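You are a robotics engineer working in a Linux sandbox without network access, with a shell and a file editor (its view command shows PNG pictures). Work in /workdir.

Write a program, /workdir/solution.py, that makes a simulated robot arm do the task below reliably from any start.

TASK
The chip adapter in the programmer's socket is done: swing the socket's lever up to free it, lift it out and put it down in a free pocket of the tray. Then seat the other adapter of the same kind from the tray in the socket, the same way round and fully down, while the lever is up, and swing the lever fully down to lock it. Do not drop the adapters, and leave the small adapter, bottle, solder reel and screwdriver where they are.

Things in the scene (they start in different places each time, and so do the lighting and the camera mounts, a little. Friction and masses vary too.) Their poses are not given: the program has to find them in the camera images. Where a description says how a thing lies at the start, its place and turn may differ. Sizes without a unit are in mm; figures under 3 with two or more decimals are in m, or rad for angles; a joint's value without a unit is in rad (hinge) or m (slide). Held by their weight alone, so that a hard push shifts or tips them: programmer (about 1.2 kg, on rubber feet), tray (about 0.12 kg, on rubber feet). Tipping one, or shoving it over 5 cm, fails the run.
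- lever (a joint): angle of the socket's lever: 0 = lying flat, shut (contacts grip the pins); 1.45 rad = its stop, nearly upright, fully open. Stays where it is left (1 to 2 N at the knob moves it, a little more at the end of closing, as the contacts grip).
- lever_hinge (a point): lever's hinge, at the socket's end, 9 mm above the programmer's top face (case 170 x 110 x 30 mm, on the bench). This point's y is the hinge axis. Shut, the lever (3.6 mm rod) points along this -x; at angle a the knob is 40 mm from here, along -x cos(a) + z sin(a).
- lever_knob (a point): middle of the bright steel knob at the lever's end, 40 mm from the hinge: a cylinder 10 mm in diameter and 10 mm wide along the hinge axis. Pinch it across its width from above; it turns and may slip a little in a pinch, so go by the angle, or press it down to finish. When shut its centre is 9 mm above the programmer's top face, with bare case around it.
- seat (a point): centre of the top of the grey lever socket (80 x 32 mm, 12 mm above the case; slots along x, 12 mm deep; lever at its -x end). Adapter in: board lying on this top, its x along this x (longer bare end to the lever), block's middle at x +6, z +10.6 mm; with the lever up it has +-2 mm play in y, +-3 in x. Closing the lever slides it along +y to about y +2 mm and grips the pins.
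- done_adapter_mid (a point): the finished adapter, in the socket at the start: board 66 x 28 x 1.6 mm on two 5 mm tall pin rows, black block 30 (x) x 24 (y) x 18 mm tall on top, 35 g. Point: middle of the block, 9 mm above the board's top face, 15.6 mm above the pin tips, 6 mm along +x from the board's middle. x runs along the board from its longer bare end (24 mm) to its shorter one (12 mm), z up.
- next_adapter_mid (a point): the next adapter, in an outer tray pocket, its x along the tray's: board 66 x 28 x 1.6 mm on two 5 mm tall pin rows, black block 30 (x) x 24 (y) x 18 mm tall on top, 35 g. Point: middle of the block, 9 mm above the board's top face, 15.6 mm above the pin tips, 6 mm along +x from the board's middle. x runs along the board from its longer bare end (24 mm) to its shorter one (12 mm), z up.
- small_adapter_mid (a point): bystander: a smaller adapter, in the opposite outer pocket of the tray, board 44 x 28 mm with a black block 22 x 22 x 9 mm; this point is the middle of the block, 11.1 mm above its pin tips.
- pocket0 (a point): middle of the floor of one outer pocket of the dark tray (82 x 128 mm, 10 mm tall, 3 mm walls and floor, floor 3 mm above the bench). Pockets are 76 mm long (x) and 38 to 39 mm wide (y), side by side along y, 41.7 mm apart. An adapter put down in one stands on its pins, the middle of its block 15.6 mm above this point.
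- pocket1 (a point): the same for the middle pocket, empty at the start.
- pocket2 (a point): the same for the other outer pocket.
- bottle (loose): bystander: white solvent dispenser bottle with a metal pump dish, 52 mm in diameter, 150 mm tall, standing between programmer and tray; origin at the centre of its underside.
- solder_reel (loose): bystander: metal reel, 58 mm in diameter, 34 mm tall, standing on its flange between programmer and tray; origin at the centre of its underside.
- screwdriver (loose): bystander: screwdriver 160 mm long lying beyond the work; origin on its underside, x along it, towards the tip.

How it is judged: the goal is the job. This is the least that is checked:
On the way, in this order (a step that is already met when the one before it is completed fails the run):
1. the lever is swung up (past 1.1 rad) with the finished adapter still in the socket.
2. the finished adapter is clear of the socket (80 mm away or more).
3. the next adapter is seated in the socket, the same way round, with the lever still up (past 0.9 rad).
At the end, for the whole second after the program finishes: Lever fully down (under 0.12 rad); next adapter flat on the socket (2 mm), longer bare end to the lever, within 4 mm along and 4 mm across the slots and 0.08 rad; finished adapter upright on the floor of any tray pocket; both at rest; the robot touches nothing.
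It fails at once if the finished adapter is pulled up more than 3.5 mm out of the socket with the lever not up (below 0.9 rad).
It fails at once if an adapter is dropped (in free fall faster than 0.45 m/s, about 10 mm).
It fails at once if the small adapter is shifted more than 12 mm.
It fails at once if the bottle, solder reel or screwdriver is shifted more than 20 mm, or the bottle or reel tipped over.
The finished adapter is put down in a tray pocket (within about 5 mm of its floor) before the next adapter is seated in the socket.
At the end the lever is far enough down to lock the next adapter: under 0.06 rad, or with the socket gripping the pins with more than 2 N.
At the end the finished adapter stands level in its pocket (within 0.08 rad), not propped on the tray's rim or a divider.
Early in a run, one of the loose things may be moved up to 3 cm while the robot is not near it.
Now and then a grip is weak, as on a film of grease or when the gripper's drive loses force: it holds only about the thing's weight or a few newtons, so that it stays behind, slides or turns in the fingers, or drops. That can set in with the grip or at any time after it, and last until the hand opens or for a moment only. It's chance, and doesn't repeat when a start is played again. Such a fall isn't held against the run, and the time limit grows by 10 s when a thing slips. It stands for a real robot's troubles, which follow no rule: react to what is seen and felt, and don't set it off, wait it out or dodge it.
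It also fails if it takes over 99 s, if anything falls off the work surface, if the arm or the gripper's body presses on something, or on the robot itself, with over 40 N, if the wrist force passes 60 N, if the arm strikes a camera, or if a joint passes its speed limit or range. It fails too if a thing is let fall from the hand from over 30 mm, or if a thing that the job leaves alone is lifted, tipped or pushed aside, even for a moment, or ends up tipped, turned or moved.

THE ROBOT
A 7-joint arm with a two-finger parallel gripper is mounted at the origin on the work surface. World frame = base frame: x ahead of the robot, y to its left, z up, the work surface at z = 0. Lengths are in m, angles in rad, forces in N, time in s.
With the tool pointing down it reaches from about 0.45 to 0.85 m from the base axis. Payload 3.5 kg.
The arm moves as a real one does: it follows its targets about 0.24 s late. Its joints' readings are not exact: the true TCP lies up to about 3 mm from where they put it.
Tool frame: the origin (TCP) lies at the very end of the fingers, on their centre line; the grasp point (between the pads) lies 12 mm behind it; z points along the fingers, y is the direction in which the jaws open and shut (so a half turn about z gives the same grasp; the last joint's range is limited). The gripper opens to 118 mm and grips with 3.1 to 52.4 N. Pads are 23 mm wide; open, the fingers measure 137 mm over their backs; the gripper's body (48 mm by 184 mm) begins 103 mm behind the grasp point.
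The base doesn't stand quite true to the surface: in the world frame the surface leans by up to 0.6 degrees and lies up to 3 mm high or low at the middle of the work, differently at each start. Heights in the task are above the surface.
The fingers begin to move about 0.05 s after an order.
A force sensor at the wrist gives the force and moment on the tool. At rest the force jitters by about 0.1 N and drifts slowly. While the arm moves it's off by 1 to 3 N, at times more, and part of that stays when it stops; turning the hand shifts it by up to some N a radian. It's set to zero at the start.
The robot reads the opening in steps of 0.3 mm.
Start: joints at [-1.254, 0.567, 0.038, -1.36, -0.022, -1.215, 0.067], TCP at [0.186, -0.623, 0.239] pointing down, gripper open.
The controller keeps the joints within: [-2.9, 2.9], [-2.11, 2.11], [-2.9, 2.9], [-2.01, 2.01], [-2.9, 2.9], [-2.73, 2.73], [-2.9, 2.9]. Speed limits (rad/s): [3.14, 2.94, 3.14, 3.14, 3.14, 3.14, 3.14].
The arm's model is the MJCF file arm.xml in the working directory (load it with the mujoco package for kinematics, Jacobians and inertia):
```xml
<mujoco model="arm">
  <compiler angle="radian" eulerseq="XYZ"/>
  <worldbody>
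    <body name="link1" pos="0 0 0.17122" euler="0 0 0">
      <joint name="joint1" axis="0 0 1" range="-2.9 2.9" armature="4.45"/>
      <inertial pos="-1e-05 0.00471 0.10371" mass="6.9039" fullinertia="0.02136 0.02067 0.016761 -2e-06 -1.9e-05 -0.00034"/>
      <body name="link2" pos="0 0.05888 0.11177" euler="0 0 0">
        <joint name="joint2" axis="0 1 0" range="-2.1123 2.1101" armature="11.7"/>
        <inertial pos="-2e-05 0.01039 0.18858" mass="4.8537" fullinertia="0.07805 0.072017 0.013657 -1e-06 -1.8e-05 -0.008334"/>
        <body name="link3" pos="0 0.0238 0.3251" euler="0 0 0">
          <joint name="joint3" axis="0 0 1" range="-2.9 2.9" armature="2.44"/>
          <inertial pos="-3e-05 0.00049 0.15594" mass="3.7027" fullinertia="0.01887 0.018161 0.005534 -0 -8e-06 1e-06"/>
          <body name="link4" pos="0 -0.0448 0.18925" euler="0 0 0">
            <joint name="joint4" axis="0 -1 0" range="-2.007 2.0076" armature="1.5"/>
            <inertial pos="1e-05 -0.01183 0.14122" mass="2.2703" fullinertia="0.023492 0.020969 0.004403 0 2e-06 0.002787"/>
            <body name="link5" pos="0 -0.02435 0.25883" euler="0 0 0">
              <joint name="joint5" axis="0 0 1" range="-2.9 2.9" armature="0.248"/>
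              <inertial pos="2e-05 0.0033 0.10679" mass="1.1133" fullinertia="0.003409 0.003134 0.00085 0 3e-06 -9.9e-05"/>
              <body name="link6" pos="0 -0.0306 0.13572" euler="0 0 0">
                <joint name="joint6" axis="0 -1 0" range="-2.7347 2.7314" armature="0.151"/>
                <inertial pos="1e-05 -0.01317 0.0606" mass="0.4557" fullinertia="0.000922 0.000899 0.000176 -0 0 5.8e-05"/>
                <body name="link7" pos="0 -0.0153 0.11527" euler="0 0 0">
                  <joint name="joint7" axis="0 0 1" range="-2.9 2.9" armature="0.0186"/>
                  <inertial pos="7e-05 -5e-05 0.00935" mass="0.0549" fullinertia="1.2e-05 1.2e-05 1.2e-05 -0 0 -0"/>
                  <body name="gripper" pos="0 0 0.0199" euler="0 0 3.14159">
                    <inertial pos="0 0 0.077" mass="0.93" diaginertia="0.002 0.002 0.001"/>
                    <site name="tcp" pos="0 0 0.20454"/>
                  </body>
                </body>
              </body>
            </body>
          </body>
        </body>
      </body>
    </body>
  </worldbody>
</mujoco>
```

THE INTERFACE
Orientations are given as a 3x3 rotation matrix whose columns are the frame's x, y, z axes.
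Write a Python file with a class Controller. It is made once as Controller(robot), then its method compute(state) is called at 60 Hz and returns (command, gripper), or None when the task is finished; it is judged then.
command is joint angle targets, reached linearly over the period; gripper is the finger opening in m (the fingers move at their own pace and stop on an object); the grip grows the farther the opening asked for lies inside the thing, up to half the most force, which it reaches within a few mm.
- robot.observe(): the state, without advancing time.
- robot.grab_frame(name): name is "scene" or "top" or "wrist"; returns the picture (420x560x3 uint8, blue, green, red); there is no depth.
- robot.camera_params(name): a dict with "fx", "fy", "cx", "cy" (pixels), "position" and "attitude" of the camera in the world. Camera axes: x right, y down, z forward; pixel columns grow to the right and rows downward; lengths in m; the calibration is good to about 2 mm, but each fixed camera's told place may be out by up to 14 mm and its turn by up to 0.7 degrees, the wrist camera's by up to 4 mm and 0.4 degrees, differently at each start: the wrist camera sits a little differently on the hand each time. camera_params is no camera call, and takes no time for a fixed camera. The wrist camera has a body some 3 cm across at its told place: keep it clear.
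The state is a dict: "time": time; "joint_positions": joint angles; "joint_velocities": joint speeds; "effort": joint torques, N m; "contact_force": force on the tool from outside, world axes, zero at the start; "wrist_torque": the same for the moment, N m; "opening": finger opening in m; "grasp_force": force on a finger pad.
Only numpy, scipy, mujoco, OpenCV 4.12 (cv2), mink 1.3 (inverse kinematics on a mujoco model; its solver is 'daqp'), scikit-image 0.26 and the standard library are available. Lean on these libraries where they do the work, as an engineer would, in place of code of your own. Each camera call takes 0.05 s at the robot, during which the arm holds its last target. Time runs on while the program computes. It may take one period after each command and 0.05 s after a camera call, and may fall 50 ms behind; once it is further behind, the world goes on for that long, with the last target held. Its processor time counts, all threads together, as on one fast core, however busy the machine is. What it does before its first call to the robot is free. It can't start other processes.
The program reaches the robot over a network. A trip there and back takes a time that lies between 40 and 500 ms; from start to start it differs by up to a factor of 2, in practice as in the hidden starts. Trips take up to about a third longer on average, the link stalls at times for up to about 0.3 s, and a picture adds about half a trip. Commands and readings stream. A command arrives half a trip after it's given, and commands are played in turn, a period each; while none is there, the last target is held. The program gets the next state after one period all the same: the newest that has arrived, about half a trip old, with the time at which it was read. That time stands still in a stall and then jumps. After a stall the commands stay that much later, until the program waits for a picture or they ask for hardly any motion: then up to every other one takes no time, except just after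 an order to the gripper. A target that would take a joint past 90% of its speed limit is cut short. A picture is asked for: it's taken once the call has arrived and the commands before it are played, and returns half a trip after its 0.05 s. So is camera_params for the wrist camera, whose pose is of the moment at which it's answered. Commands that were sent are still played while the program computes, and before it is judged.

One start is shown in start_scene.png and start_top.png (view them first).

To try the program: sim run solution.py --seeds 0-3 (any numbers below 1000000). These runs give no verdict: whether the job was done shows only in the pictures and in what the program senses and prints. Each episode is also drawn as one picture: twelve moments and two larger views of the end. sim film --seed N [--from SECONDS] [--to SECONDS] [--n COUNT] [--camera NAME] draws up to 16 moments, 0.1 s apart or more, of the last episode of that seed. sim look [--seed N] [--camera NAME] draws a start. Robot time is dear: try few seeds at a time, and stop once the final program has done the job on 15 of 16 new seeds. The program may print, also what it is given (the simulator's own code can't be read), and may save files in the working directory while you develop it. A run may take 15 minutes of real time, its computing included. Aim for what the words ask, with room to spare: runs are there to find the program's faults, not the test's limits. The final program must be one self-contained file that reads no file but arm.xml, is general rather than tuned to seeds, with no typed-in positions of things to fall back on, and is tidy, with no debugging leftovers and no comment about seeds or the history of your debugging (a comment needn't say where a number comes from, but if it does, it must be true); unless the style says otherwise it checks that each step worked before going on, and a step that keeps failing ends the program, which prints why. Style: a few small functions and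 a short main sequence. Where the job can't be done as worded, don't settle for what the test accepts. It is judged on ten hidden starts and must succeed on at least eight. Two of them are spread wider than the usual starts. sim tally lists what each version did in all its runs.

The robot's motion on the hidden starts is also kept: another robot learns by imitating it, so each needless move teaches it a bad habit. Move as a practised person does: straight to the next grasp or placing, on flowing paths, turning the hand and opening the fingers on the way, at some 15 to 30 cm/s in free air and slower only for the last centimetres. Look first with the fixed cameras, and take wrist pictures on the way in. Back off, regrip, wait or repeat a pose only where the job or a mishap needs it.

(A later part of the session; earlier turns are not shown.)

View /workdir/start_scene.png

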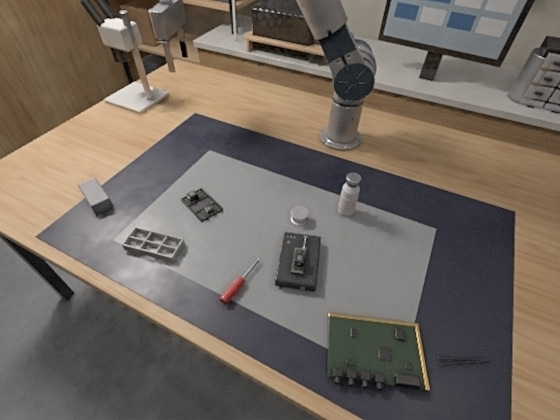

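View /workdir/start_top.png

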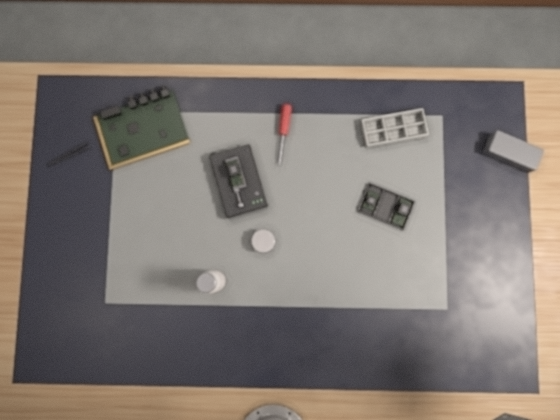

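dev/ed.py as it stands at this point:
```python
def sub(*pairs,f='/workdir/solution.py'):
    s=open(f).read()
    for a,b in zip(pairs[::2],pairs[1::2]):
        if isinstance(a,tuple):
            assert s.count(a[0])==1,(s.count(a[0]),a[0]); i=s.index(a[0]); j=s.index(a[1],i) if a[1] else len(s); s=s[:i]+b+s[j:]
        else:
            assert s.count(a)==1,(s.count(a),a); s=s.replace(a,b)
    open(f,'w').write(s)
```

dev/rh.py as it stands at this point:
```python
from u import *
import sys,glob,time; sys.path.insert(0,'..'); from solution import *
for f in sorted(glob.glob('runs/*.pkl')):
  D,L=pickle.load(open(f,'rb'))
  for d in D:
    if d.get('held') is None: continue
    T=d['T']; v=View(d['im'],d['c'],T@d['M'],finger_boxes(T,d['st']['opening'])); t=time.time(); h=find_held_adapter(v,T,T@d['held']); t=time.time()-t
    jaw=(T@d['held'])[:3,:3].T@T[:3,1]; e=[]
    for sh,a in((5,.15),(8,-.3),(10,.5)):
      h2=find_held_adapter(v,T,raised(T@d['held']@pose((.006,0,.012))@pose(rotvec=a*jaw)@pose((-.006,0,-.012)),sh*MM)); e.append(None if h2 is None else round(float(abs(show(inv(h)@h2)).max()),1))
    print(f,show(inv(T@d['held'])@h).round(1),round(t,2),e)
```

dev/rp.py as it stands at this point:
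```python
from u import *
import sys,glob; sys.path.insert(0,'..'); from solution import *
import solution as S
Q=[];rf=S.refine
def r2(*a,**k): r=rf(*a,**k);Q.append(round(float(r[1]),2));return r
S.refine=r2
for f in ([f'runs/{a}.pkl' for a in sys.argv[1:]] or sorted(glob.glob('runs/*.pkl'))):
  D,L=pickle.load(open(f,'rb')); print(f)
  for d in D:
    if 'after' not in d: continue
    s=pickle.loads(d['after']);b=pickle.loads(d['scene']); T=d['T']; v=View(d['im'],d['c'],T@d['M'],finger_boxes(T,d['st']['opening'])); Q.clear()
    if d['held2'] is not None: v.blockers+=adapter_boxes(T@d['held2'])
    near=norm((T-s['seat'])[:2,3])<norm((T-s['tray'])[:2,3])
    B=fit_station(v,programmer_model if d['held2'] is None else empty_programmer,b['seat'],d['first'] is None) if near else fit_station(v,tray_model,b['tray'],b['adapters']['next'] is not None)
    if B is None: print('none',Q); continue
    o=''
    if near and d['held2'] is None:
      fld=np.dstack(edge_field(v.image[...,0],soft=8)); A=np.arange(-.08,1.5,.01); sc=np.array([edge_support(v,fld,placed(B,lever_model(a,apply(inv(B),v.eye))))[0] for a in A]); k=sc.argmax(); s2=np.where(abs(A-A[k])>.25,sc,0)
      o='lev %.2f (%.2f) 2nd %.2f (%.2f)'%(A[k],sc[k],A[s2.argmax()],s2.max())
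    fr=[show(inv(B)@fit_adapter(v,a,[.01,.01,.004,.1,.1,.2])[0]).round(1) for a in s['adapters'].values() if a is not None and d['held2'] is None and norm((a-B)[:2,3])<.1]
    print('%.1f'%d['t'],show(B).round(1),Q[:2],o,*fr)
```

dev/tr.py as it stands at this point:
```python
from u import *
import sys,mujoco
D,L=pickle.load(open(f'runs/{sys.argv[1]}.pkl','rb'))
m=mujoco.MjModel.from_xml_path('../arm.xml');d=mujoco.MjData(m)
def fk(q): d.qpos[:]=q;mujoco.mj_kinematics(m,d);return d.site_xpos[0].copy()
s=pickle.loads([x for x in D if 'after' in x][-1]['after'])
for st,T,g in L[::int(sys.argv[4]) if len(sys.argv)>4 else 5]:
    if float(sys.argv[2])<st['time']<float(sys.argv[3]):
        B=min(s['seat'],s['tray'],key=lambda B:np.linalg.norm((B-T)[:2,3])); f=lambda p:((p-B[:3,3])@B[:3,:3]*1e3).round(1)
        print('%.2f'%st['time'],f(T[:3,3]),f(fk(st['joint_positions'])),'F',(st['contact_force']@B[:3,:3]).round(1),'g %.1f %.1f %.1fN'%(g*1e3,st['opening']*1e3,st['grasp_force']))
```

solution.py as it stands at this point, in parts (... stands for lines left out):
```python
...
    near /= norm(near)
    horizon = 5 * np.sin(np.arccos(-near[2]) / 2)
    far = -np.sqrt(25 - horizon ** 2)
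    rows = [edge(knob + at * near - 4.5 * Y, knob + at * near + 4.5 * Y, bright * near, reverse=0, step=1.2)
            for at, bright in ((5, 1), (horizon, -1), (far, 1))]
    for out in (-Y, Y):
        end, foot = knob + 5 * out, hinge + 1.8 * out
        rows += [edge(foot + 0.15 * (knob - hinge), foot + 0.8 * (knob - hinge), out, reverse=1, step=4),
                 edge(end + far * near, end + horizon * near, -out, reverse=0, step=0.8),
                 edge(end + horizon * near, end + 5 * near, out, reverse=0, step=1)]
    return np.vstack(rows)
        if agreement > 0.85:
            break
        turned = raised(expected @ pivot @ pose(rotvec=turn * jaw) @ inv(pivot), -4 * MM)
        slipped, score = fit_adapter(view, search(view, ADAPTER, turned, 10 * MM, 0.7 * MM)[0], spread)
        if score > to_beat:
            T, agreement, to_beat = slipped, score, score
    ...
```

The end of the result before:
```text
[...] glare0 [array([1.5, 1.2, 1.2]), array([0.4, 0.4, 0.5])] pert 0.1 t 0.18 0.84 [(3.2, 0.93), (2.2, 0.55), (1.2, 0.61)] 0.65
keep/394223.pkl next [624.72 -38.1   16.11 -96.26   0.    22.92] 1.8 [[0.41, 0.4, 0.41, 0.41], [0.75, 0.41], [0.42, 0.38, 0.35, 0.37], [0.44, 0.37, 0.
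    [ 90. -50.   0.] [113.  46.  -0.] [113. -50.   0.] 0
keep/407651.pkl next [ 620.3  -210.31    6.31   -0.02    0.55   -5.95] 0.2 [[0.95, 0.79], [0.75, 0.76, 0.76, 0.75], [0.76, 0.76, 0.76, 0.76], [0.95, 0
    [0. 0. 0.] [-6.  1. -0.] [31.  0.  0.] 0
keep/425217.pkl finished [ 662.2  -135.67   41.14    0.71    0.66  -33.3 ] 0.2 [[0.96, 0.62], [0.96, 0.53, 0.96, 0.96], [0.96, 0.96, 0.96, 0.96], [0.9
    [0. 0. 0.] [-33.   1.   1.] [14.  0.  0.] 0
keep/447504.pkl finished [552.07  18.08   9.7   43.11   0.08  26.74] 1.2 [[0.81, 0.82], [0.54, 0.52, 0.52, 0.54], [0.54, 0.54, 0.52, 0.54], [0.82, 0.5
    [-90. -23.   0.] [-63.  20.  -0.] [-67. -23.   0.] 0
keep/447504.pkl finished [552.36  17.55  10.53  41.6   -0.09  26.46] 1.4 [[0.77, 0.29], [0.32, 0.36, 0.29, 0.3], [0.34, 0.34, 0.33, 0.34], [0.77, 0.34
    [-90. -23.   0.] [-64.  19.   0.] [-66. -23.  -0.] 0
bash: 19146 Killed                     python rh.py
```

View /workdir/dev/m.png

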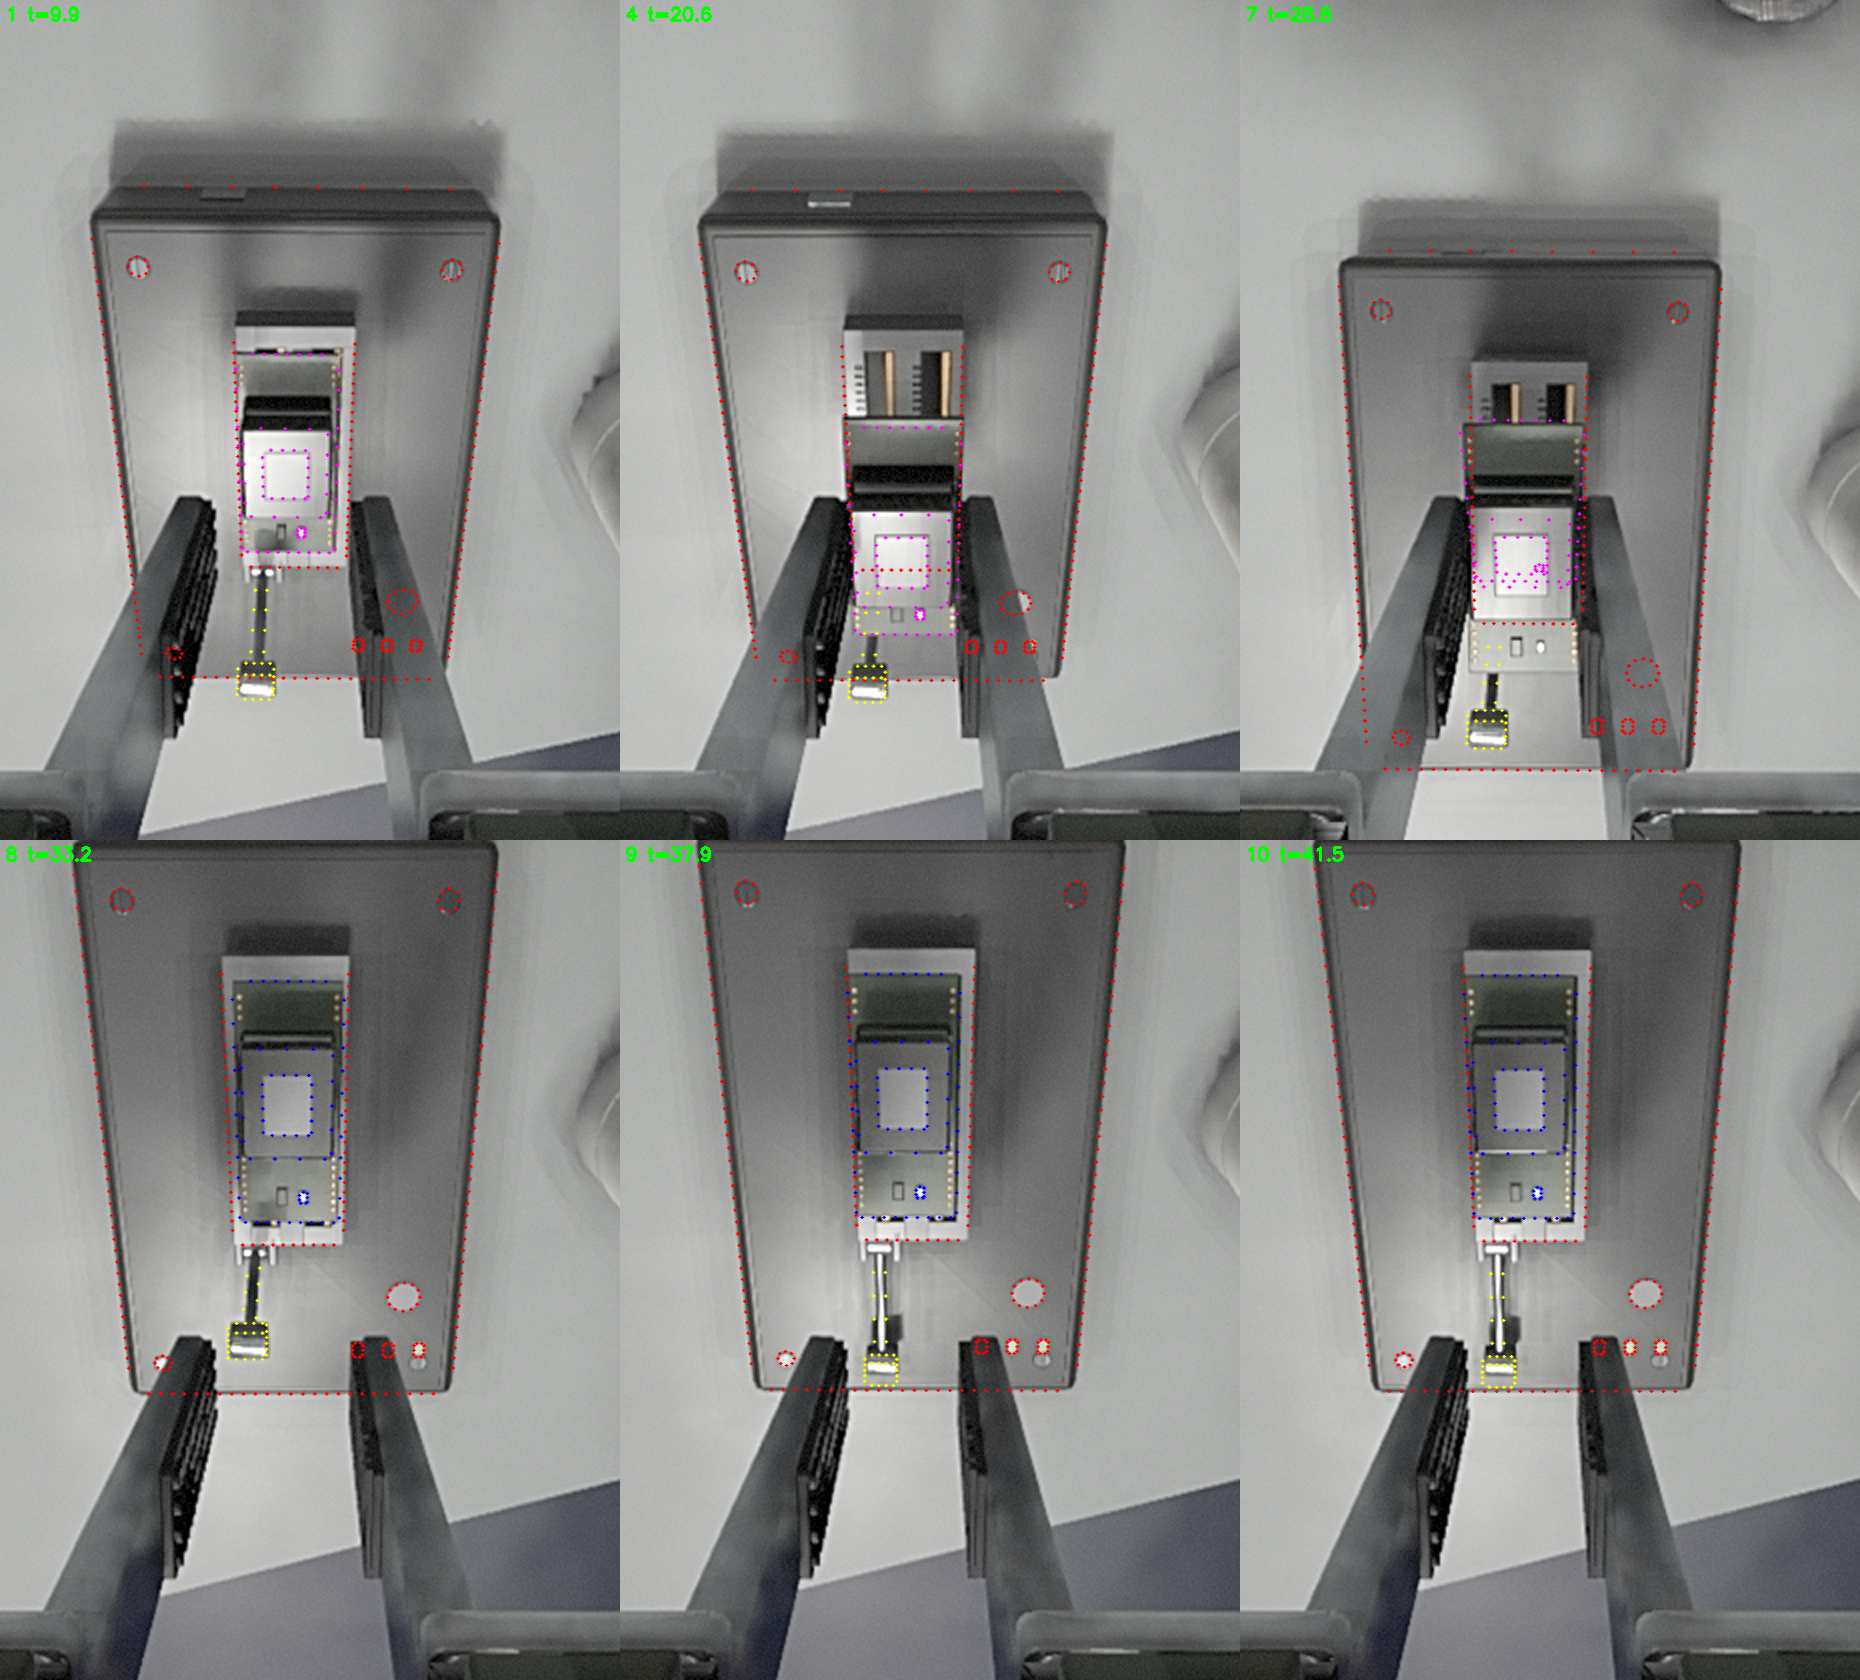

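```bash
cd /workdir/dev && export OMP_NUM_THREADS=1 && python - <<'E'
from ed import sub
sub('''        slipped, score = fit_adapter(view, search''','''        if not shows_top(view, turned):
            continue
        slipped, score = fit_adapter(view, search''',
'''bright * near, reverse=0, step=1.2)
            for at, bright in ((5, 1), (horizon, -1), (far, 1))]''','''bright * near, reverse=reverse, step=1.2)
            for at, bright, reverse in ((5, 1, 0), (horizon, -1, 0), (far, 1, 0.5))]''',
'''-out, reverse=0, step=0.8)''','''-out, reverse=0.8, step=0.8)''')
E
ulimit -v 4000000; python rh.py; python rp.py | grep -o "^runs.*\|lev.*2nd [^ ]* ([0-9.]*)" | tr '\n' ';' | sed 's/runs/\nruns/g'
```

```bash
cd /workdir/dev && export OMP_NUM_THREADS=1; python tr.py 414553 12.5 16 5; echo; python tr.py 414553 20 23.5 5;  echo; python tr.py 414553 26 29.5 5; echo;  python tr.py glare0 35 37.5 4
```

```text
runs/394223.pkl [-0.5 -0.2 -1.  -0.2  0.2  0. ] 0.02 [0.7, 0.5, 1.3]
runs/394223.pkl [-1.3  1.  -0.9 -1.4 -0.3  0. ] 0.01 [0.6, 2.1, 0.5]
runs/399607.pkl [-0.  -0.3 -0.2 -0.4 -0.1 -0. ] 0.01 [0.6, 0.5, 0.8]
runs/399607.pkl [ 0.2 -0.8  0.3 -0.3 -0.3  0.1] 0.02 [0.4, 0.4, 0.5]
runs/407651.pkl [-1.  -0.4 -1.5  0.1  0.3 -0. ] 0.02 [0.5, 0.3, 0.7]
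runs/407651.pkl [ 1.   0.1 -3.9  0.2 -2.9  0.1] 0.01 [0.2, 0.5, 0.9]
runs/413437.pkl [-0.3 -0.2 -0.4 -0.1 -0.2  0. ] 0.02 [0.5, 0.4, 0.6]
runs/413437.pkl [ 0.2  0.5  0.8 -0.   0.1  0.2] 0.01 [0.5, 0.3, 0.6]
runs/414553.pkl [-0.7  0.2 -1.1  0.   0.   0. ] 0.02 [0.1, 0.1, 2.0]
runs/414553.pkl [-0.2 -0.6  0.1 -0.2 -0.4  0. ] 0.01 [0.4, 0.3, 0.5]
runs/416254.pkl [-0.7 -0.4 -0.4 -0.2 -0.2 -0. ] 0.02 [0.6, 0.5, 2.0]
runs/416254.pkl [ 0.1  0.   0.4 -0.1  0.1  0. ] 0.01 [0.5, 0.2, 1.5]
runs/416981.pkl [-1.2 -0.2 -2.2 -0.1  0.4  0.2] 0.02 [0.7, 0.4, 1.0]
runs/416981.pkl [ 0.1 -0.3  0.3  0.  -0.1  0. ] 0.02 [0.8, 0.7, 0.9]
runs/419041.pkl [-0.1 -0.  -0.5 -0.3 -0.3  0.2] 0.02 [0.6, 0.3, 0.7]
runs/419041.pkl [ 0.2 -0.4  0.4  0.6 -0.2  0.1] 0.02 [0.5, 0.5, 1.2]
runs/422570.pkl [-0.8 -0.1 -0.7 -0.2 -0.3  0.1] 0.02 [0.5, 0.4, 0.5]
runs/422570.pkl [ 0.3  0.   0.7 -0.1 -0.6 -0. ] 0.02 [0.5, 0.4, 0.7]
runs/423649.pkl [ 0.3  0.3 -0.8  0.   0.2  0.1] 0.02 [0.5, 0.3, 0.6]
runs/423649.pkl [-0.5  0.1 -0.2 -0.1  0.3  0.2] 0.02 [0.5, 0.4, 0.8]
runs/425217.pkl [ 0.7 -0.2  0.9  0.  -0.2  0.1] 0.02 [0.7, 0.5, 0.8]
runs/425217.pkl [-0.4 -0.6 -0.4  0.2  0.1 -0.2] 0.02 [0.5, 0.4, 0.7]
runs/426145.pkl [-0.2 -0.5 -0.4 -0.  -0.2  0.1] 0.02 [0.5, 0.3, 0.8]
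runs/426145.pkl [-0.3 -0.2 -0.1 -0.4 -0.3  0. ] 0.02 [0.7, 0.5, 0.6]
runs/426731.pkl [-0.  -0.2 -0.3 -0.4 -0.   0.1] 0.01 [0.8, 0.6, 1.1]
runs/426731.pkl [-0.   0.3 -0.8 -0.3 -0.3  0.3] 0.02 [0.4, 0.4, 0.3]
runs/430244.pkl [-0.9  0.  -1.8 -0.   0.   0.1] 0.02 [0.8, 0.6, 1.2]
runs/430244.pkl [-0.6 -0.  -0.6  0.  -0.   0.1] 0.02 [0.5, 0.5, 0.7]
runs/431344.pkl [-1.4 -0.2 -2.7 -0.1  0.8  0.2] 0.26 [0.6, 0.9, 1.9]
runs/431344.pkl [ 0.3  0.1  0.2  0.1 -0.4  0.1] 0.02 [0.5, 0.4, 0.9]
runs/447504.pkl [ 0.  -0.   0.6  0.2 -0.1  0. ] 0.02 [0.6, 0.4, 0.7]
runs/447504.pkl [-0.9  0.  -1.1  0.1  0.2  0.2] 0.01 [0.4, 0.3, 0.5]
runs/glare0.pkl [ 1.7 -0.2  3.2  0.3 -1.5  0.1] 0.02 [0.5, 0.3, 1.0]
runs/glare0.pkl [-1.8 -0.4 -2.2  0.   0.4 -0.1] 0.22 [5.4, 1.6, 2.0]
runs/glare0.pkl [-0.6 -0.1 -1.2  0.2  0.2  0.1] 0.21 [1.2, 1.0, 0.8]

runs/394223.pkl;lev -0.01 (0.53) 2nd 0.72 (0.39);lev 1.39 (0.37) 2nd -0.08 (0.19);lev 1.27 (0.18) 2nd 0.08 (0.14);lev 1.47 (0.39) 2nd 1.20 (0.17);lev 0.02 (0.49) 2nd 0.87 (0.31);
runs/399607.pkl;lev 0.02 (0.50) 2nd 1.45 (0.29);lev 1.36 (0.46) 2nd -0.08 (0.19);lev 1.36 (0.41) 2nd 0.88 (0.24);lev 0.02 (0.53) 2nd 0.48 (0.35);
runs/407651.pkl;lev 0.03 (0.44) 2nd 1.09 (0.26);lev 1.38 (0.44) 2nd -0.05 (0.20);lev 1.39 (0.34) 2nd 1.10 (0.17);lev 0.02 (0.45) 2nd 1.04 (0.24);
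runs/413437.pkl;lev -0.01 (0.36) 2nd 0.26 (0.24);lev 1.35 (0.41) 2nd 0.15 (0.14);lev 1.38 (0.36) 2nd 1.08 (0.15);lev 0.03 (0.47) 2nd 0.88 (0.26);
runs/414553.pkl;lev -0.01 (0.51) 2nd 0.81 (0.37);lev 1.35 (0.42) 2nd 0.06 (0.19);lev 1.36 (0.38) 2nd 1.05 (0.16);lev 0.01 (0.50) 2nd 0.27 (0.27);
runs/416254.pkl;lev -0.03 (0.49) 2nd 0.76 (0.34);lev 1.48 (0.30) 2nd 0.86 (0.20);lev 1.40 (0.40) 2nd 1.10 (0.17);lev -0.01 (0.50) 2nd 0.93 (0.30);
runs/416981.pkl;lev 0.01 (0.44) 2nd 1.06 (0.19);lev 1.37 (0.44) 2nd -0.05 (0.19);lev 1.39 (0.37) 2nd 1.03 (0.21);lev -0.00 (0.46) 2nd 0.38 (0.31);
runs/419041.pkl;lev 0.01 (0.36) 2nd 0.37 (0.19);lev 1.38 (0.46) 2nd 0.68 (0.19);lev 1.45 (0.39) 2nd 0.88 (0.23);lev -0.00 (0.44) 2nd 0.53 (0.26);
runs/422570.pkl;lev -0.00 (0.50) 2nd 0.99 (0.37);lev 1.40 (0.46) 2nd 0.88 (0.17);lev 1.40 (0.45) 2nd 0.98 (0.21);lev -0.07 (0.46) 2nd 0.35 (0.25);
runs/423649.pkl;lev -0.03 (0.29) 2nd 0.23 (0.22);lev 1.37 (0.40) 2nd 0.07 (0.18);lev 1.38 (0.44) 2nd 1.12 (0.24);lev -0.03 (0.28) 2nd 0.88 (0.27);
runs/425217.pkl;lev 0.01 (0.50) 2nd 0.83 (0.37);lev 1.43 (0.51) 2nd 0.97 (0.23);lev 1.44 (0.53) 2nd 1.00 (0.21);lev 1.39 (0.42) 2nd 1.08 (0.19);lev 0.01 (0.52) 2nd 0.90 (0.32);
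runs/426145.pkl;lev -0.00 (0.50) 2nd 0.81 (0.36);lev 1.37 (0.37) 2nd -0.06 (0.22);lev 1.35 (0.29) 2nd 1.03 (0.12);lev 0.01 (0.52) 2nd 0.93 (0.28);
runs/426731.pkl;lev -0.01 (0.42) 2nd 0.26 (0.28);lev 1.36 (0.27) 2nd 0.68 (0.19);lev 1.43 (0.40) 2nd 1.12 (0.15);lev -0.01 (0.47) 2nd 0.94 (0.31);
runs/430244.pkl;lev -0.03 (0.47) 2nd 0.81 (0.34);lev 1.37 (0.47) 2nd 0.93 (0.24);lev 1.38 (0.46) 2nd 1.06 (0.19);lev -0.01 (0.43) 2nd 0.89 (0.34);
runs/431344.pkl;lev 0.01 (0.44) 2nd 0.76 (0.29);lev 1.36 (0.38) 2nd -0.06 (0.17);lev 1.34 (0.32) 2nd 1.01 (0.13);lev -0.00 (0.46) 2nd 0.88 (0.28);
runs/447504.pkl;lev -0.02 (0.43) 2nd 0.77 (0.30);lev 1.41 (0.52) 2nd 1.14 (0.21);lev 1.38 (0.41) 2nd 1.08 (0.16);lev -0.00 (0.48) 2nd 0.71 (0.27);
runs/glare0.pkl;lev -0.00 (0.36) 2nd 0.81 (0.29);lev 1.38 (0.41) 2nd 0.21 (0.33);lev 1.38 (0.43) 2nd 1.04 (0.31);lev 1.38 (0.47) 2nd 1.06 (0.27);lev 1.38 (0.45) 2nd 1.04 (0.32);lev -0.07 (0.38) 2nd 1.01 (0.31);lev -0.06 (0.38) 2nd 1.03 (0.30);lev -0.06 (0.38) 2nd 1.01 (0.29);lev -0.06 (0.39) 2nd 1.03 (0.29);
```

```text
12.53 [108.  -75.7  53.2] [ 53.7 -32.4  58.7] F [-0.3 -1.  -1.1] g 20.0 23.9 26.2N
12.62 [124.5 -92.   51.9] [ 74.1 -46.8  59. ] F [ 0.1 -0.6 -0.5] g 20.0 23.9 26.2N
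12.70 [ 139.6 -109.6   50.8] [ 92.5 -60.8  58.2] F [-0.2 -0.2 -0.4] g 20.0 23.9 26.2N
12.78 [ 153.5 -128.2   49.9] [108.3 -74.4  57.1] F [ 0.3 -0.1 -1.2] g 20.0 23.9 26.2N
12.86 [ 166.1 -147.7   49.2] [124.7 -90.8  55.8] F [ 2.1 -0.8 -0.6] g 20.0 23.9 26.2N
12.95 [ 177.4 -167.9   48.7] [ 141.1 -110.5   54.5] F [-0.6 -0.1 -0.3] g 20.0 23.9 26.2N
13.03 [ 187.7 -188.8   48.3] [ 154.  -126.9   54.4] F [-0.8 -0.7 -0. ] g 20.0 23.9 26.2N
13.11 [ 196.9 -210.1   48.1] [ 167.7 -145.6   54.6] F [ 0.2  0.5 -0.1] g 20.0 23.9 26.2N
13.19 [199.8 232.1  86.5] [215.2 301.2  92.3] F [ 1.6 -0.7 -0.3] g 20.0 23.9 26.2N
13.28 [193.5 209.7  86.5] [211.7 278.1  91. ] F [ 0.6 -0.7  0.3] g 20.0 23.9 26.2N
13.36 [186.  187.7  86.3] [207.3 255.2  89.8] F [ 0.4 -0.2 -0.6] g 20.0 23.9 26.2N
13.45 [176.8 166.4  85.5] [201.4 230.3  89.4] F [ 0.7  0.4 -0.2] g 20.0 23.9 26.2N
13.53 [166.  145.9  84.1] [195.1 207.8  89.2] F [ 1.2 -0.6 -0.2] g 20.0 23.9 26.2N
13.62 [153.7 126.3  82.1] [187.3 185.9  88.7] F [ 0.3 -0.2  0.5] g 20.0 23.9 26.2N
13.70 [139.9 107.8  79.6] [177.8 164.6  87.7] F [-0.1 -0.8 -0.2] g 20.0 23.9 26.2N
13.78 [124.8  90.4  76.5] [166.8 144.1  86.1] F [-0.2 -0.7 -0.3] g 20.0 23.9 26.2N
13.87 [108.6  74.2  73. ] [154.3 124.6  84. ] F [ 0.5 -0.7 -0.4] g 20.0 23.9 26.2N
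13.94 [91.4 59.2 69. ] [141.8 107.9  81.6] F [-0.1 -0.6 -0.5] g 20.0 23.9 26.2N
14.03 [73.3 45.2 64.7] [126.8  90.4  78.5] F [ 0.3 -0.3 -0.1] g 20.0 23.9 26.2N
14.11 [54.6 32.5 60. ] [110.5  74.1  74.9] F [ 0.7 -1.5  0.2] g 20.0 23.9 26.2N
14.19 [37.4 22.  55.6] [93.3 58.9 70.8] F [ 0.1 -1.6 -0.6] g 20.0 23.9 26.2N
14.28 [24.1 14.6 52.1] [75.3 44.9 66.4] F [-0.2 -1.  -0.7] g 20.0 23.9 26.2N
14.37 [15.5 10.1 49.9] [55.3 31.3 61.4] F [-1.1 -1.2  0.2] g 20.0 23.9 26.2N
14.45 [11.   7.8 48.7] [39.4 21.5 57.4] F [-0.9 -1.2 -0.4] g 20.0 23.9 26.2N
14.53 [ 7.4  6.  47.7] [28.1 15.  54.3] F [-0.4 -1.8  0.3] g 20.0 23.9 26.2N
14.61 [ 7.4  6.  47.7] [19.3 10.9 51.6] F [-0.6 -0.  -0.7] g 20.0 23.9 26.2N
14.70 [ 7.4  6.  47.7] [12.6  8.  49.4] F [-0.9 -0.7 -0.8] g 20.0 23.9 26.2N
14.78 [ 7.4  6.  47.7] [ 9.5  6.6 48.6] F [-0.6 -0.8 -0.7] g 20.0 23.9 26.2N
15.17 [ 7.2  5.4 47.3] [ 7.6  6.  47.8] F [ 0.1 -0.5 -0.4] g 20.0 23.9 26.2N
15.25 [ 6.2  2.  43.8] [ 7.4  6.  47.8] F [ 0.1 -0.5 -0.3] g 20.0 23.9 26.2N
15.33 [ 5.9  1.2 37.4] [ 7.4  5.7 47.8] F [-0.1 -0.3 -0.4] g 20.0 23.9 26.2N
15.42 [ 5.9  1.2 29.8] [ 7.2  3.8 46.7] F [-0.  -0.3 -0.2] g 20.0 23.9 26.2N
15.50 [ 5.9  1.2 26.7] [ 7.   1.2 42.6] F [-0.2 -0.6  0.1] g 20.0 23.9 26.2N
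15.59 [ 5.9  1.2 26.5] [ 5.8  0.9 34.9] F [ 0.1 -0.7 -1.2] g 20.0 23.9 26.2N
15.67 [ 5.9  1.2 26.1] [ 5.2  1.3 29.3] F [ 0.2 -0.4 -1.5] g 20.0 23.9 26.2N
15.75 [ 5.8  1.1 22.2] [ 5.   1.2 26.7] F [ 0.4 -0.5 -1. ] g 20.0 23.9 26.2N
15.83 [ 5.8  1.1 19.8] [ 5.5  0.9 26.5] F [ 0.  -0.5 -0.2] g 20.0 23.9 26.2N
15.92 [ 5.8  1.1 18.1] [ 6.4  0.4 25.3] F [ 0.1 -0.7  0.4] g 20.0 23.9 26.2N

20.06 [ 31.5 -10.5  68.7] [  6.9 -38.4  55.5] F [-0.4 -0.9  0.1] g 20.0 23.9 4.2N
20.14 [46.8  6.3 72.4] [ 12.1 -32.2  60.8] F [-0.2 -1.2  0.2] g 20.0 23.9 4.2N
20.23 [62.3 23.4 75.3] [ 20.9 -22.4  65.4] F [-0.7 -1.5 -0.4] g 20.0 23.9 4.2N
20.31 [77.8 40.6 77.7] [33.4 -8.8 69.6] F [ 0.3 -0.8 -0.1] g 20.0 23.9 4.2N
20.40 [92.2 58.7 79.7] [49.8  8.9 73.4] F [ 0.3  0.5 -0.2] g 20.0 23.9 4.2N
20.48 [105.3  77.8  81.5] [63.5 24.1 75.8] F [-0.3 -0.4 -0.6] g 20.0 23.9 4.2N
20.56 [117.4  97.6  82.9] [78.8 41.4 78.6] F [ 0.2 -0.1  0.1] g 20.0 23.9 4.2N
20.64 [128.5 118.   84. ] [93.3 59.6 81.3] F [ 0.4 -0.5 -1.9] g 20.0 23.9 4.2N
20.73 [138.7 138.8  84.9] [106.6  78.7  83.7] F [ 0.9 -0.3 -0.1] g 20.0 23.9 4.2N
20.82 [148.  160.1  85.5] [120.  100.6  86. ] F [ 1.  -1.  -1.1] g 20.0 23.9 4.2N
20.89 [156.5 181.7  86. ] [130.2 118.9  87.8] F [-1.   0.3  0.3] g 20.0 23.9 4.2N
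20.98 [164.4 203.6  86.3] [141.5 142.   89.2] F [-2.1 -0.4 -1.3] g 20.0 23.9 4.2N
21.06 [171.6 225.7  86.5] [149.8 161.2  89.8] F [-0.9 -0.3 -1. ] g 20.0 23.9 4.2N
21.15 [ 178.4 -230.7   47.9] [ 198.  -293.6   51.7] F [ 0.4 -0.8 -0.1] g 20.0 23.9 4.2N
21.23 [ 170.7 -208.8   47.8] [ 192.7 -273.3   52.1] F [-0.7 -0.6  0.1] g 20.0 23.9 4.2N
21.31 [ 161.9 -187.3   47.7] [ 186.3 -251.    52.3] F [-1.  -0.1  0.9] g 20.0 23.9 4.2N
21.39 [ 152.1 -166.2   47.4] [ 179.2 -228.7   52.3] F [ 0.7 -1.9  0.3] g 20.0 23.9 4.2N
21.48 [ 141.1 -145.7   47.1] [ 171.3 -206.8   52.2] F [ 0.9 -1.1 -0.2] g 20.0 23.9 4.2N
21.56 [ 129.1 -125.8   46.6] [ 162.4 -185.3   52. ] F [ 0.8 -1.2  0.5] g 20.0 23.9 4.2N
21.64 [ 116.  -106.6   46.1] [ 152.4 -164.3   51.7] F [-0.1 -1.2  0. ] g 20.0 23.9 4.2N
21.73 [101.9 -88.2  45.5] [ 140.2 -141.8   51.3] F [ 0.8 -0.8 -0.9] g 20.0 23.9 4.2N
21.81 [ 86.9 -70.5  44.8] [ 129.2 -123.9   50.9] F [ 1.  -0.4 -0.1] g 20.0 23.9 4.2N
21.89 [ 70.9 -53.7  44.1] [ 116.  -104.7   50.4] F [ 1.2  0.  -0.5] g 20.0 23.9 4.2N
21.98 [ 54.  -37.7  43.2] [101.8 -86.3  49.8] F [ 0.3  0.5 -1. ] g 20.0 23.9 4.2N
22.06 [ 37.7 -23.8  42.4] [ 86.8 -68.8  49.2] F [ 0.2 -0.6 -0.7] g 20.0 23.9 4.2N
22.14 [ 24.5 -13.4  41.7] [ 70.7 -51.9  48.4] F [ 1.2 -1.6 -0.2] g 20.0 23.9 4.2N
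22.23 [14.9 -6.2 41.2] [ 54.  -36.4  47.6] F [ 0.7 -0.3  0.7] g 20.0 23.9 4.2N
22.31 [10.9 -3.4 40.9] [ 38.4 -23.4  46.8] F [-0.   0.4 -1.5] g 20.0 23.9 4.2N
22.39 [ 6.9 -0.6 40.7] [ 25.5 -13.8  46. ] F [-1.2  1.3 -0. ] g 20.0 23.9 4.2N
22.48 [ 6.9 -0.6 40.7] [16.9 -7.9 45. ] F [0.2 0.3 0.5] g 20.0 23.9 4.2N
22.56 [ 6.9 -0.6 40.7] [11.2 -4.5 43.4] F [-0.1 -0.  -0.1] g 20.0 23.9 4.2N
22.64 [ 6.9 -0.6 40.7] [ 7.9 -2.7 42. ] F [-0.   0.2 -0.3] g 20.0 23.9 4.2N
22.73 [ 6.9 -0.6 40.7] [ 6.7 -2.2 41.2] F [ 0.2 -0.3 -0.6] g 20.0 23.9 4.2N
22.81 [ 6.9 -0.6 40.7] [ 6.5 -2.1 40.9] F [ 0.1 -0.7 -0.5] g 20.0 23.9 4.2N
23.10 [ 6.7 -0.5 38.3] [ 6.7 -0.4 40.8] F [ 0.5 -0.2 -0.5] g 20.0 23.9 4.2N
23.18 [ 6.5 -0.3 31.2] [ 6.7 -0.3 40.8] F [ 0.2 -0.4 -0.3] g 20.0 23.9 4.2N
23.27 [ 6.5 -0.4 20.9] [ 7.   0.3 40.1] F [ 0.3 -0.5 -0.1] g 20.0 23.9 4.2N
23.35 [ 6.5 -0.4 14.7] [ 7.5  1.  36.7] F [-0.1  0.2  0.2] g 20.0 23.9 4.2N
23.43 [ 6.5 -0.4 12.6] [ 8.1  0.3 28.7] F [ 0.4 -0.9 -0.1] g 20.0 23.9 4.2N

26.02 [-35.7   0.2  54. ] [-1.6  1.7 52.4] F [1.2 0.1 0.6] g 31.5 31.6 0.0N
26.11 [-44.9   0.3  54. ] [-12.8   0.   54.1] F [ 0.1 -1.5  0.4] g 31.5 31.6 0.0N
26.19 [-48.9   0.3  54. ] [-26.4  -0.4  53.9] F [-0.6  0.1  0.3] g 31.5 31.6 0.0N
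26.27 [-49.7   0.3  54. ] [-37.3  -0.   54.1] F [-0.6 -0.5 -0.1] g 31.5 31.6 0.0N
26.35 [-49.7   0.3  54. ] [-45.3   0.4  54.4] F [-0.1 -0.4  0.2] g 31.5 31.6 0.0N
26.68 [-49.7   0.7  53.9] [-49.3   0.1  54. ] F [ 0.1 -0.5 -0.2] g 26.0 31.6 0.0N
26.77 [-50.4   4.7  52.2] [-49.3   0.   53.9] F [ 0.2 -0.4 -0.1] g 26.0 31.6 0.0N
26.85 [-51.3   9.4  47.8] [-49.3   0.   53.9] F [ 0.2 -0.3 -0.1] g 26.0 27.9 0.0N
26.93 [-51.3   9.6  41.6] [-49.2   1.1  53.8] F [-0.1 -1.1  0.4] g 26.0 26.2 0.0N
27.02 [-51.3   9.5  36.8] [-49.2   5.7  52.1] F [-0.1  0.7  1.2] g 26.0 25.9 0.0N
27.11 [-51.3   9.5  32.8] [-49.    6.9  46.1] F [-0.4 -0.2  0. ] g 26.0 25.9 0.0N
27.18 [-51.3   9.5  31.9] [-48.7   8.3  41.1] F [ 0.3 -0.4 -0.4] g 26.0 25.9 0.0N
27.27 [-51.3   9.5  31.9] [-49.1   8.5  35.9] F [ 0.1 -0.5 -0.5] g 26.0 25.9 0.0N
27.35 [-51.3   9.5  31.9] [-49.6   8.6  33.1] F [-0.  -0.4 -0.4] g 9.2 25.9 0.0N
27.44 [-51.3   9.5  31.9] [-50.    9.   32.3] F [ 0.4 -0.2 -0.1] g 9.2 25.9 0.0N
27.52 [-51.3   9.5  31.9] [-50.2   9.2  32.3] F [ 0.5 -0.4 -0. ] g 9.2 19.7 0.0N
27.61 [-51.3   9.5  31.9] [-50.6   9.4  32.2] F [ 0.5 -0.1  0. ] g 9.2 10.8 0.0N
27.69 [-51.9   9.5  31.8] [-51.    9.4  32.1] F [ 0.9 -1.7  1.9] g 9.2 9.7 12.5N
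27.77 [-55.4   9.5  30.9] [-51.    9.4  32.1] F [ 0.8 -1.5  2.1] g 9.2 9.7 14.9N
27.85 [-59.7   9.5  29.4] [-51.5   9.5  32. ] F [ 2.9 -3.1 -1.4] g 9.2 9.7 15.0N
27.93 [-63.8   9.5  27.3] [-54.2   9.6  31.2] F [ 3.9 -3.3  0.3] g 9.2 9.7 15.0N
28.02 [-67.6   9.5  24.9] [-57.3   9.6  30. ] F [ 3.3 -3.   1.7] g 9.2 9.7 15.1N
28.10 [-71.1   9.5  22. ] [-60.8   9.6  28.4] F [ 3.3 -3.   1.4] g 9.2 9.7 15.3N
28.18 [-74.3   9.5  18.7] [-64.4   9.6  26.6] F [ 4.9 -2.4 -1.5] g 9.2 9.7 15.3N
28.27 [-77.1   9.5  15.1] [-67.9   9.8  24.7] F [ 5.2 -2.4 -0.2] g 9.2 9.7 15.4N
28.35 [-79.4   9.5  11.2] [-71.3   9.8  22. ] F [ 3.3 -1.9  1.6] g 9.2 9.7 15.5N
28.43 [-81.3   9.5   7. ] [-74.6   9.8  18.7] F [ 1.8 -2.3  3. ] g 9.2 9.7 15.8N
28.52 [-82.7   9.4   2.7] [-77.9   9.7  14.5] F [ 0.9 -1.9  3.6] g 9.2 9.7 16.2N
28.61 [-83.4   9.4  -0.3] [-80.4   9.7  10.3] F [ 0.1 -2.   4. ] g 9.2 9.7 16.6N
28.68 [-83.7   9.4  -2.4] [-82.3   9.7   6.3] F [-0.3 -2.   4.3] g 9.2 9.7 16.8N
28.77 [-83.9   9.4  -4.4] [-83.6   9.7   2.1] F [-0.2 -1.9  4.2] g 9.2 9.7 17.1N
28.86 [-84.    9.4  -5.8] [-84.3   9.7  -1. ] F [-1.5 -1.5  4.2] g 9.2 9.7 17.3N
28.94 [-84.    9.4  -6.3] [-84.6   9.7  -3.1] F [-2.1 -1.7  4.2] g 9.2 9.7 17.4N
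29.02 [-84.    9.4  -6.9] [-84.8   9.6  -4.7] F [-2.5 -1.1  4. ] g 9.2 9.7 17.5N
29.10 [-84.    9.4  -7.5] [-84.8   9.6  -5.8] F [-2.6 -1.4  4.1] g 9.2 9.7 17.5N
29.18 [-84.    9.4  -8.1] [-84.8   9.6  -6.5] F [-3.3 -1.6  4.1] g 9.2 9.7 17.6N
29.27 [-84.    9.4  -8.7] [-84.8   9.6  -7.1] F [-3.6 -1.7  4.9] g 9.2 9.7 17.6N
29.36 [-84.    9.4  -9.3] [-84.8   9.7  -7.6] F [-3.6 -1.8  6.1] g 9.2 9.7 17.6N
29.43 [-84.    9.4  -9.8] [-84.8   9.7  -8.1] F [-3.6 -1.6  6.2] g 9.2 9.7 17.7N

35.02 [-79.3   9.7  15.3] [-69.8   9.3  24.9] F [ 3.  -2.8  1.4] g 9.2 9.7 13.7N
35.08 [-81.1   9.7  12.1] [-72.3   9.3  23. ] F [ 3.3 -3.3  0.7] g 9.2 9.7 13.8N
35.15 [-82.6   9.7   8.8] [-74.6   9.3  20.9] F [ 3.1 -4.1  1.5] g 9.2 9.7 14.0N
35.22 [-83.8   9.7   5.4] [-77.    9.3  18.3] F [ 2.5 -4.   2.2] g 9.2 9.7 14.2N
35.28 [-84.6   9.7   2.3] [-79.4   9.3  15.3] F [ 1.4 -4.   2.7] g 9.2 9.7 14.5N
35.34 [-85.    9.7   0.5] [-81.2   9.3  12.3] F [ 0.9 -3.3  3.1] g 9.2 9.7 14.7N
35.42 [-85.2   9.7  -1.1] [-83.2   9.3   8.3] F [ 0.9 -4.4  3.1] g 9.2 9.7 15.1N
35.48 [-85.4   9.7  -2.8] [-84.5   9.3   4.8] F [ 1.1 -4.5  2.7] g 9.2 9.7 15.3N
35.55 [-85.5   9.7  -4.1] [-85.3   9.3   2.1] F [-0.  -4.4  2.9] g 9.2 9.7 15.5N
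35.62 [-85.5   9.7  -4.7] [-85.7   9.3   0.1] F [-0.1 -4.6  3. ] g 9.2 9.7 15.7N
35.68 [-85.5   9.7  -5.2] [-86.    9.4  -1.5] F [-1.  -4.8  2.8] g 9.2 9.7 15.8N
35.75 [-85.5   9.7  -5.6] [-86.2   9.4  -3. ] F [-1.3 -4.3  3.5] g 9.2 9.7 15.9N
35.82 [-85.5   9.7  -6.1] [-86.3   9.4  -4.1] F [-1.2 -4.5  3.4] g 9.2 9.7 15.9N
35.88 [-85.5   9.7  -6.6] [-86.3   9.4  -4.7] F [-1.4 -4.6  4.1] g 9.2 9.7 16.0N
35.95 [-85.5   9.7  -7. ] [-86.3   9.4  -5.3] F [-1.5 -4.6  4.9] g 9.2 9.7 16.0N
36.02 [-85.5   9.7  -7.5] [-86.3   9.4  -5.7] F [-1.6 -4.8  5.1] g 9.2 9.7 16.1N
36.08 [-85.5   9.7  -8. ] [-86.4   9.4  -6.1] F [-1.7 -4.6  5.8] g 9.2 9.7 16.2N
36.15 [-85.5   9.7  -8.4] [-86.4   9.4  -6.5] F [-1.7 -4.7  6.3] g 9.2 9.7 16.2N
36.22 [-85.5   9.7  -8.9] [-86.4   9.4  -7. ] F [-1.8 -4.7  6.9] g 9.2 9.7 16.3N
36.28 [-86.4   9.4  -7.4] [-86.4   9.4  -7.4] F [-1.6 -4.9  7.6] g 26.0 9.7 16.4N
36.35 [-86.4   9.4  -7.4] [-86.3   9.4  -7.8] F [-1.7 -4.9 11.4] g 26.0 9.7 16.6N
36.42 [-86.4   9.4  -7.4] [-86.3   9.4  -8.1] F [-1.5 -5.1 11.3] g 26.0 9.7 16.8N
36.48 [-86.4   9.4  -7.4] [-85.4  10.6  -8.7] F [0.8 0.2 0.3] g 26.0 16.0 0.0N
36.55 [-86.3   9.4  -7.2] [-85.6  11.1  -8.8] F [0.2 0.4 0.2] g 26.0 23.4 0.0N
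36.62 [-86.3   9.4  -5. ] [-85.6  11.2  -8.8] F [0.3 0.2 0.1] g 26.0 25.4 0.0N
36.68 [-86.3   9.4  -1.1] [-85.6  11.2  -8.8] F [ 0.2  0.2 -0.1] g 26.0 25.9 0.0N
36.75 [-86.3   9.4   3.5] [-85.8  11.1  -8.8] F [ 0.4  0.1 -0.2] g 26.0 25.9 0.0N
36.82 [-86.3   9.4  10.9] [-87.6  10.1  -7.5] F [ 0.6  0.1 -0.7] g 26.0 25.9 0.0N
36.88 [-86.3   9.4  21.4] [-87.9  10.3  -4.2] F [-0.1  0.2 -0.3] g 26.0 25.9 0.0N
36.95 [-86.3   9.4  34.3] [-87.4  10.3  -0. ] F [ 0.3  0.2 -0.5] g 26.0 25.9 0.0N
37.02 [-85.2   9.2  44.9] [-87.5  10.1   5.5] F [ 0.9  0.2 -0.7] g 26.0 25.9 0.0N
37.08 [-82.5   8.5  52.1] [-87.7   9.8  13.7] F [ 0.6  0.4 -0.5] g 26.0 25.9 0.0N
37.15 [-78.5   7.6  55. ] [-87.6   9.9  24.5] F [0.6 0.8 0.2] g 26.0 25.9 0.0N
37.22 [-72.4   6.1  55.1] [-86.8   9.9  35.9] F [0.9 0.  1. ] g 26.0 25.9 0.0N
37.28 [-63.6   3.9  55.1] [-84.8   9.7  45.6] F [-0.2  0.5  1. ] g 26.0 25.9 0.0N
37.35 [-56.2   2.1  55.1] [-81.8   9.5  51.6] F [-0.1 -0.1  1. ] g 26.0 25.9 0.0N
37.42 [-51.8   1.   55.1] [-77.4   8.7  53.9] F [-0.2  0.3  0. ] g 26.0 25.9 0.0N
37.48 [-50.3   0.6  55.1] [-70.6   7.   55. ] F [ 0.  -0.1 -0.2] g 26.0 25.9 0.0N
```

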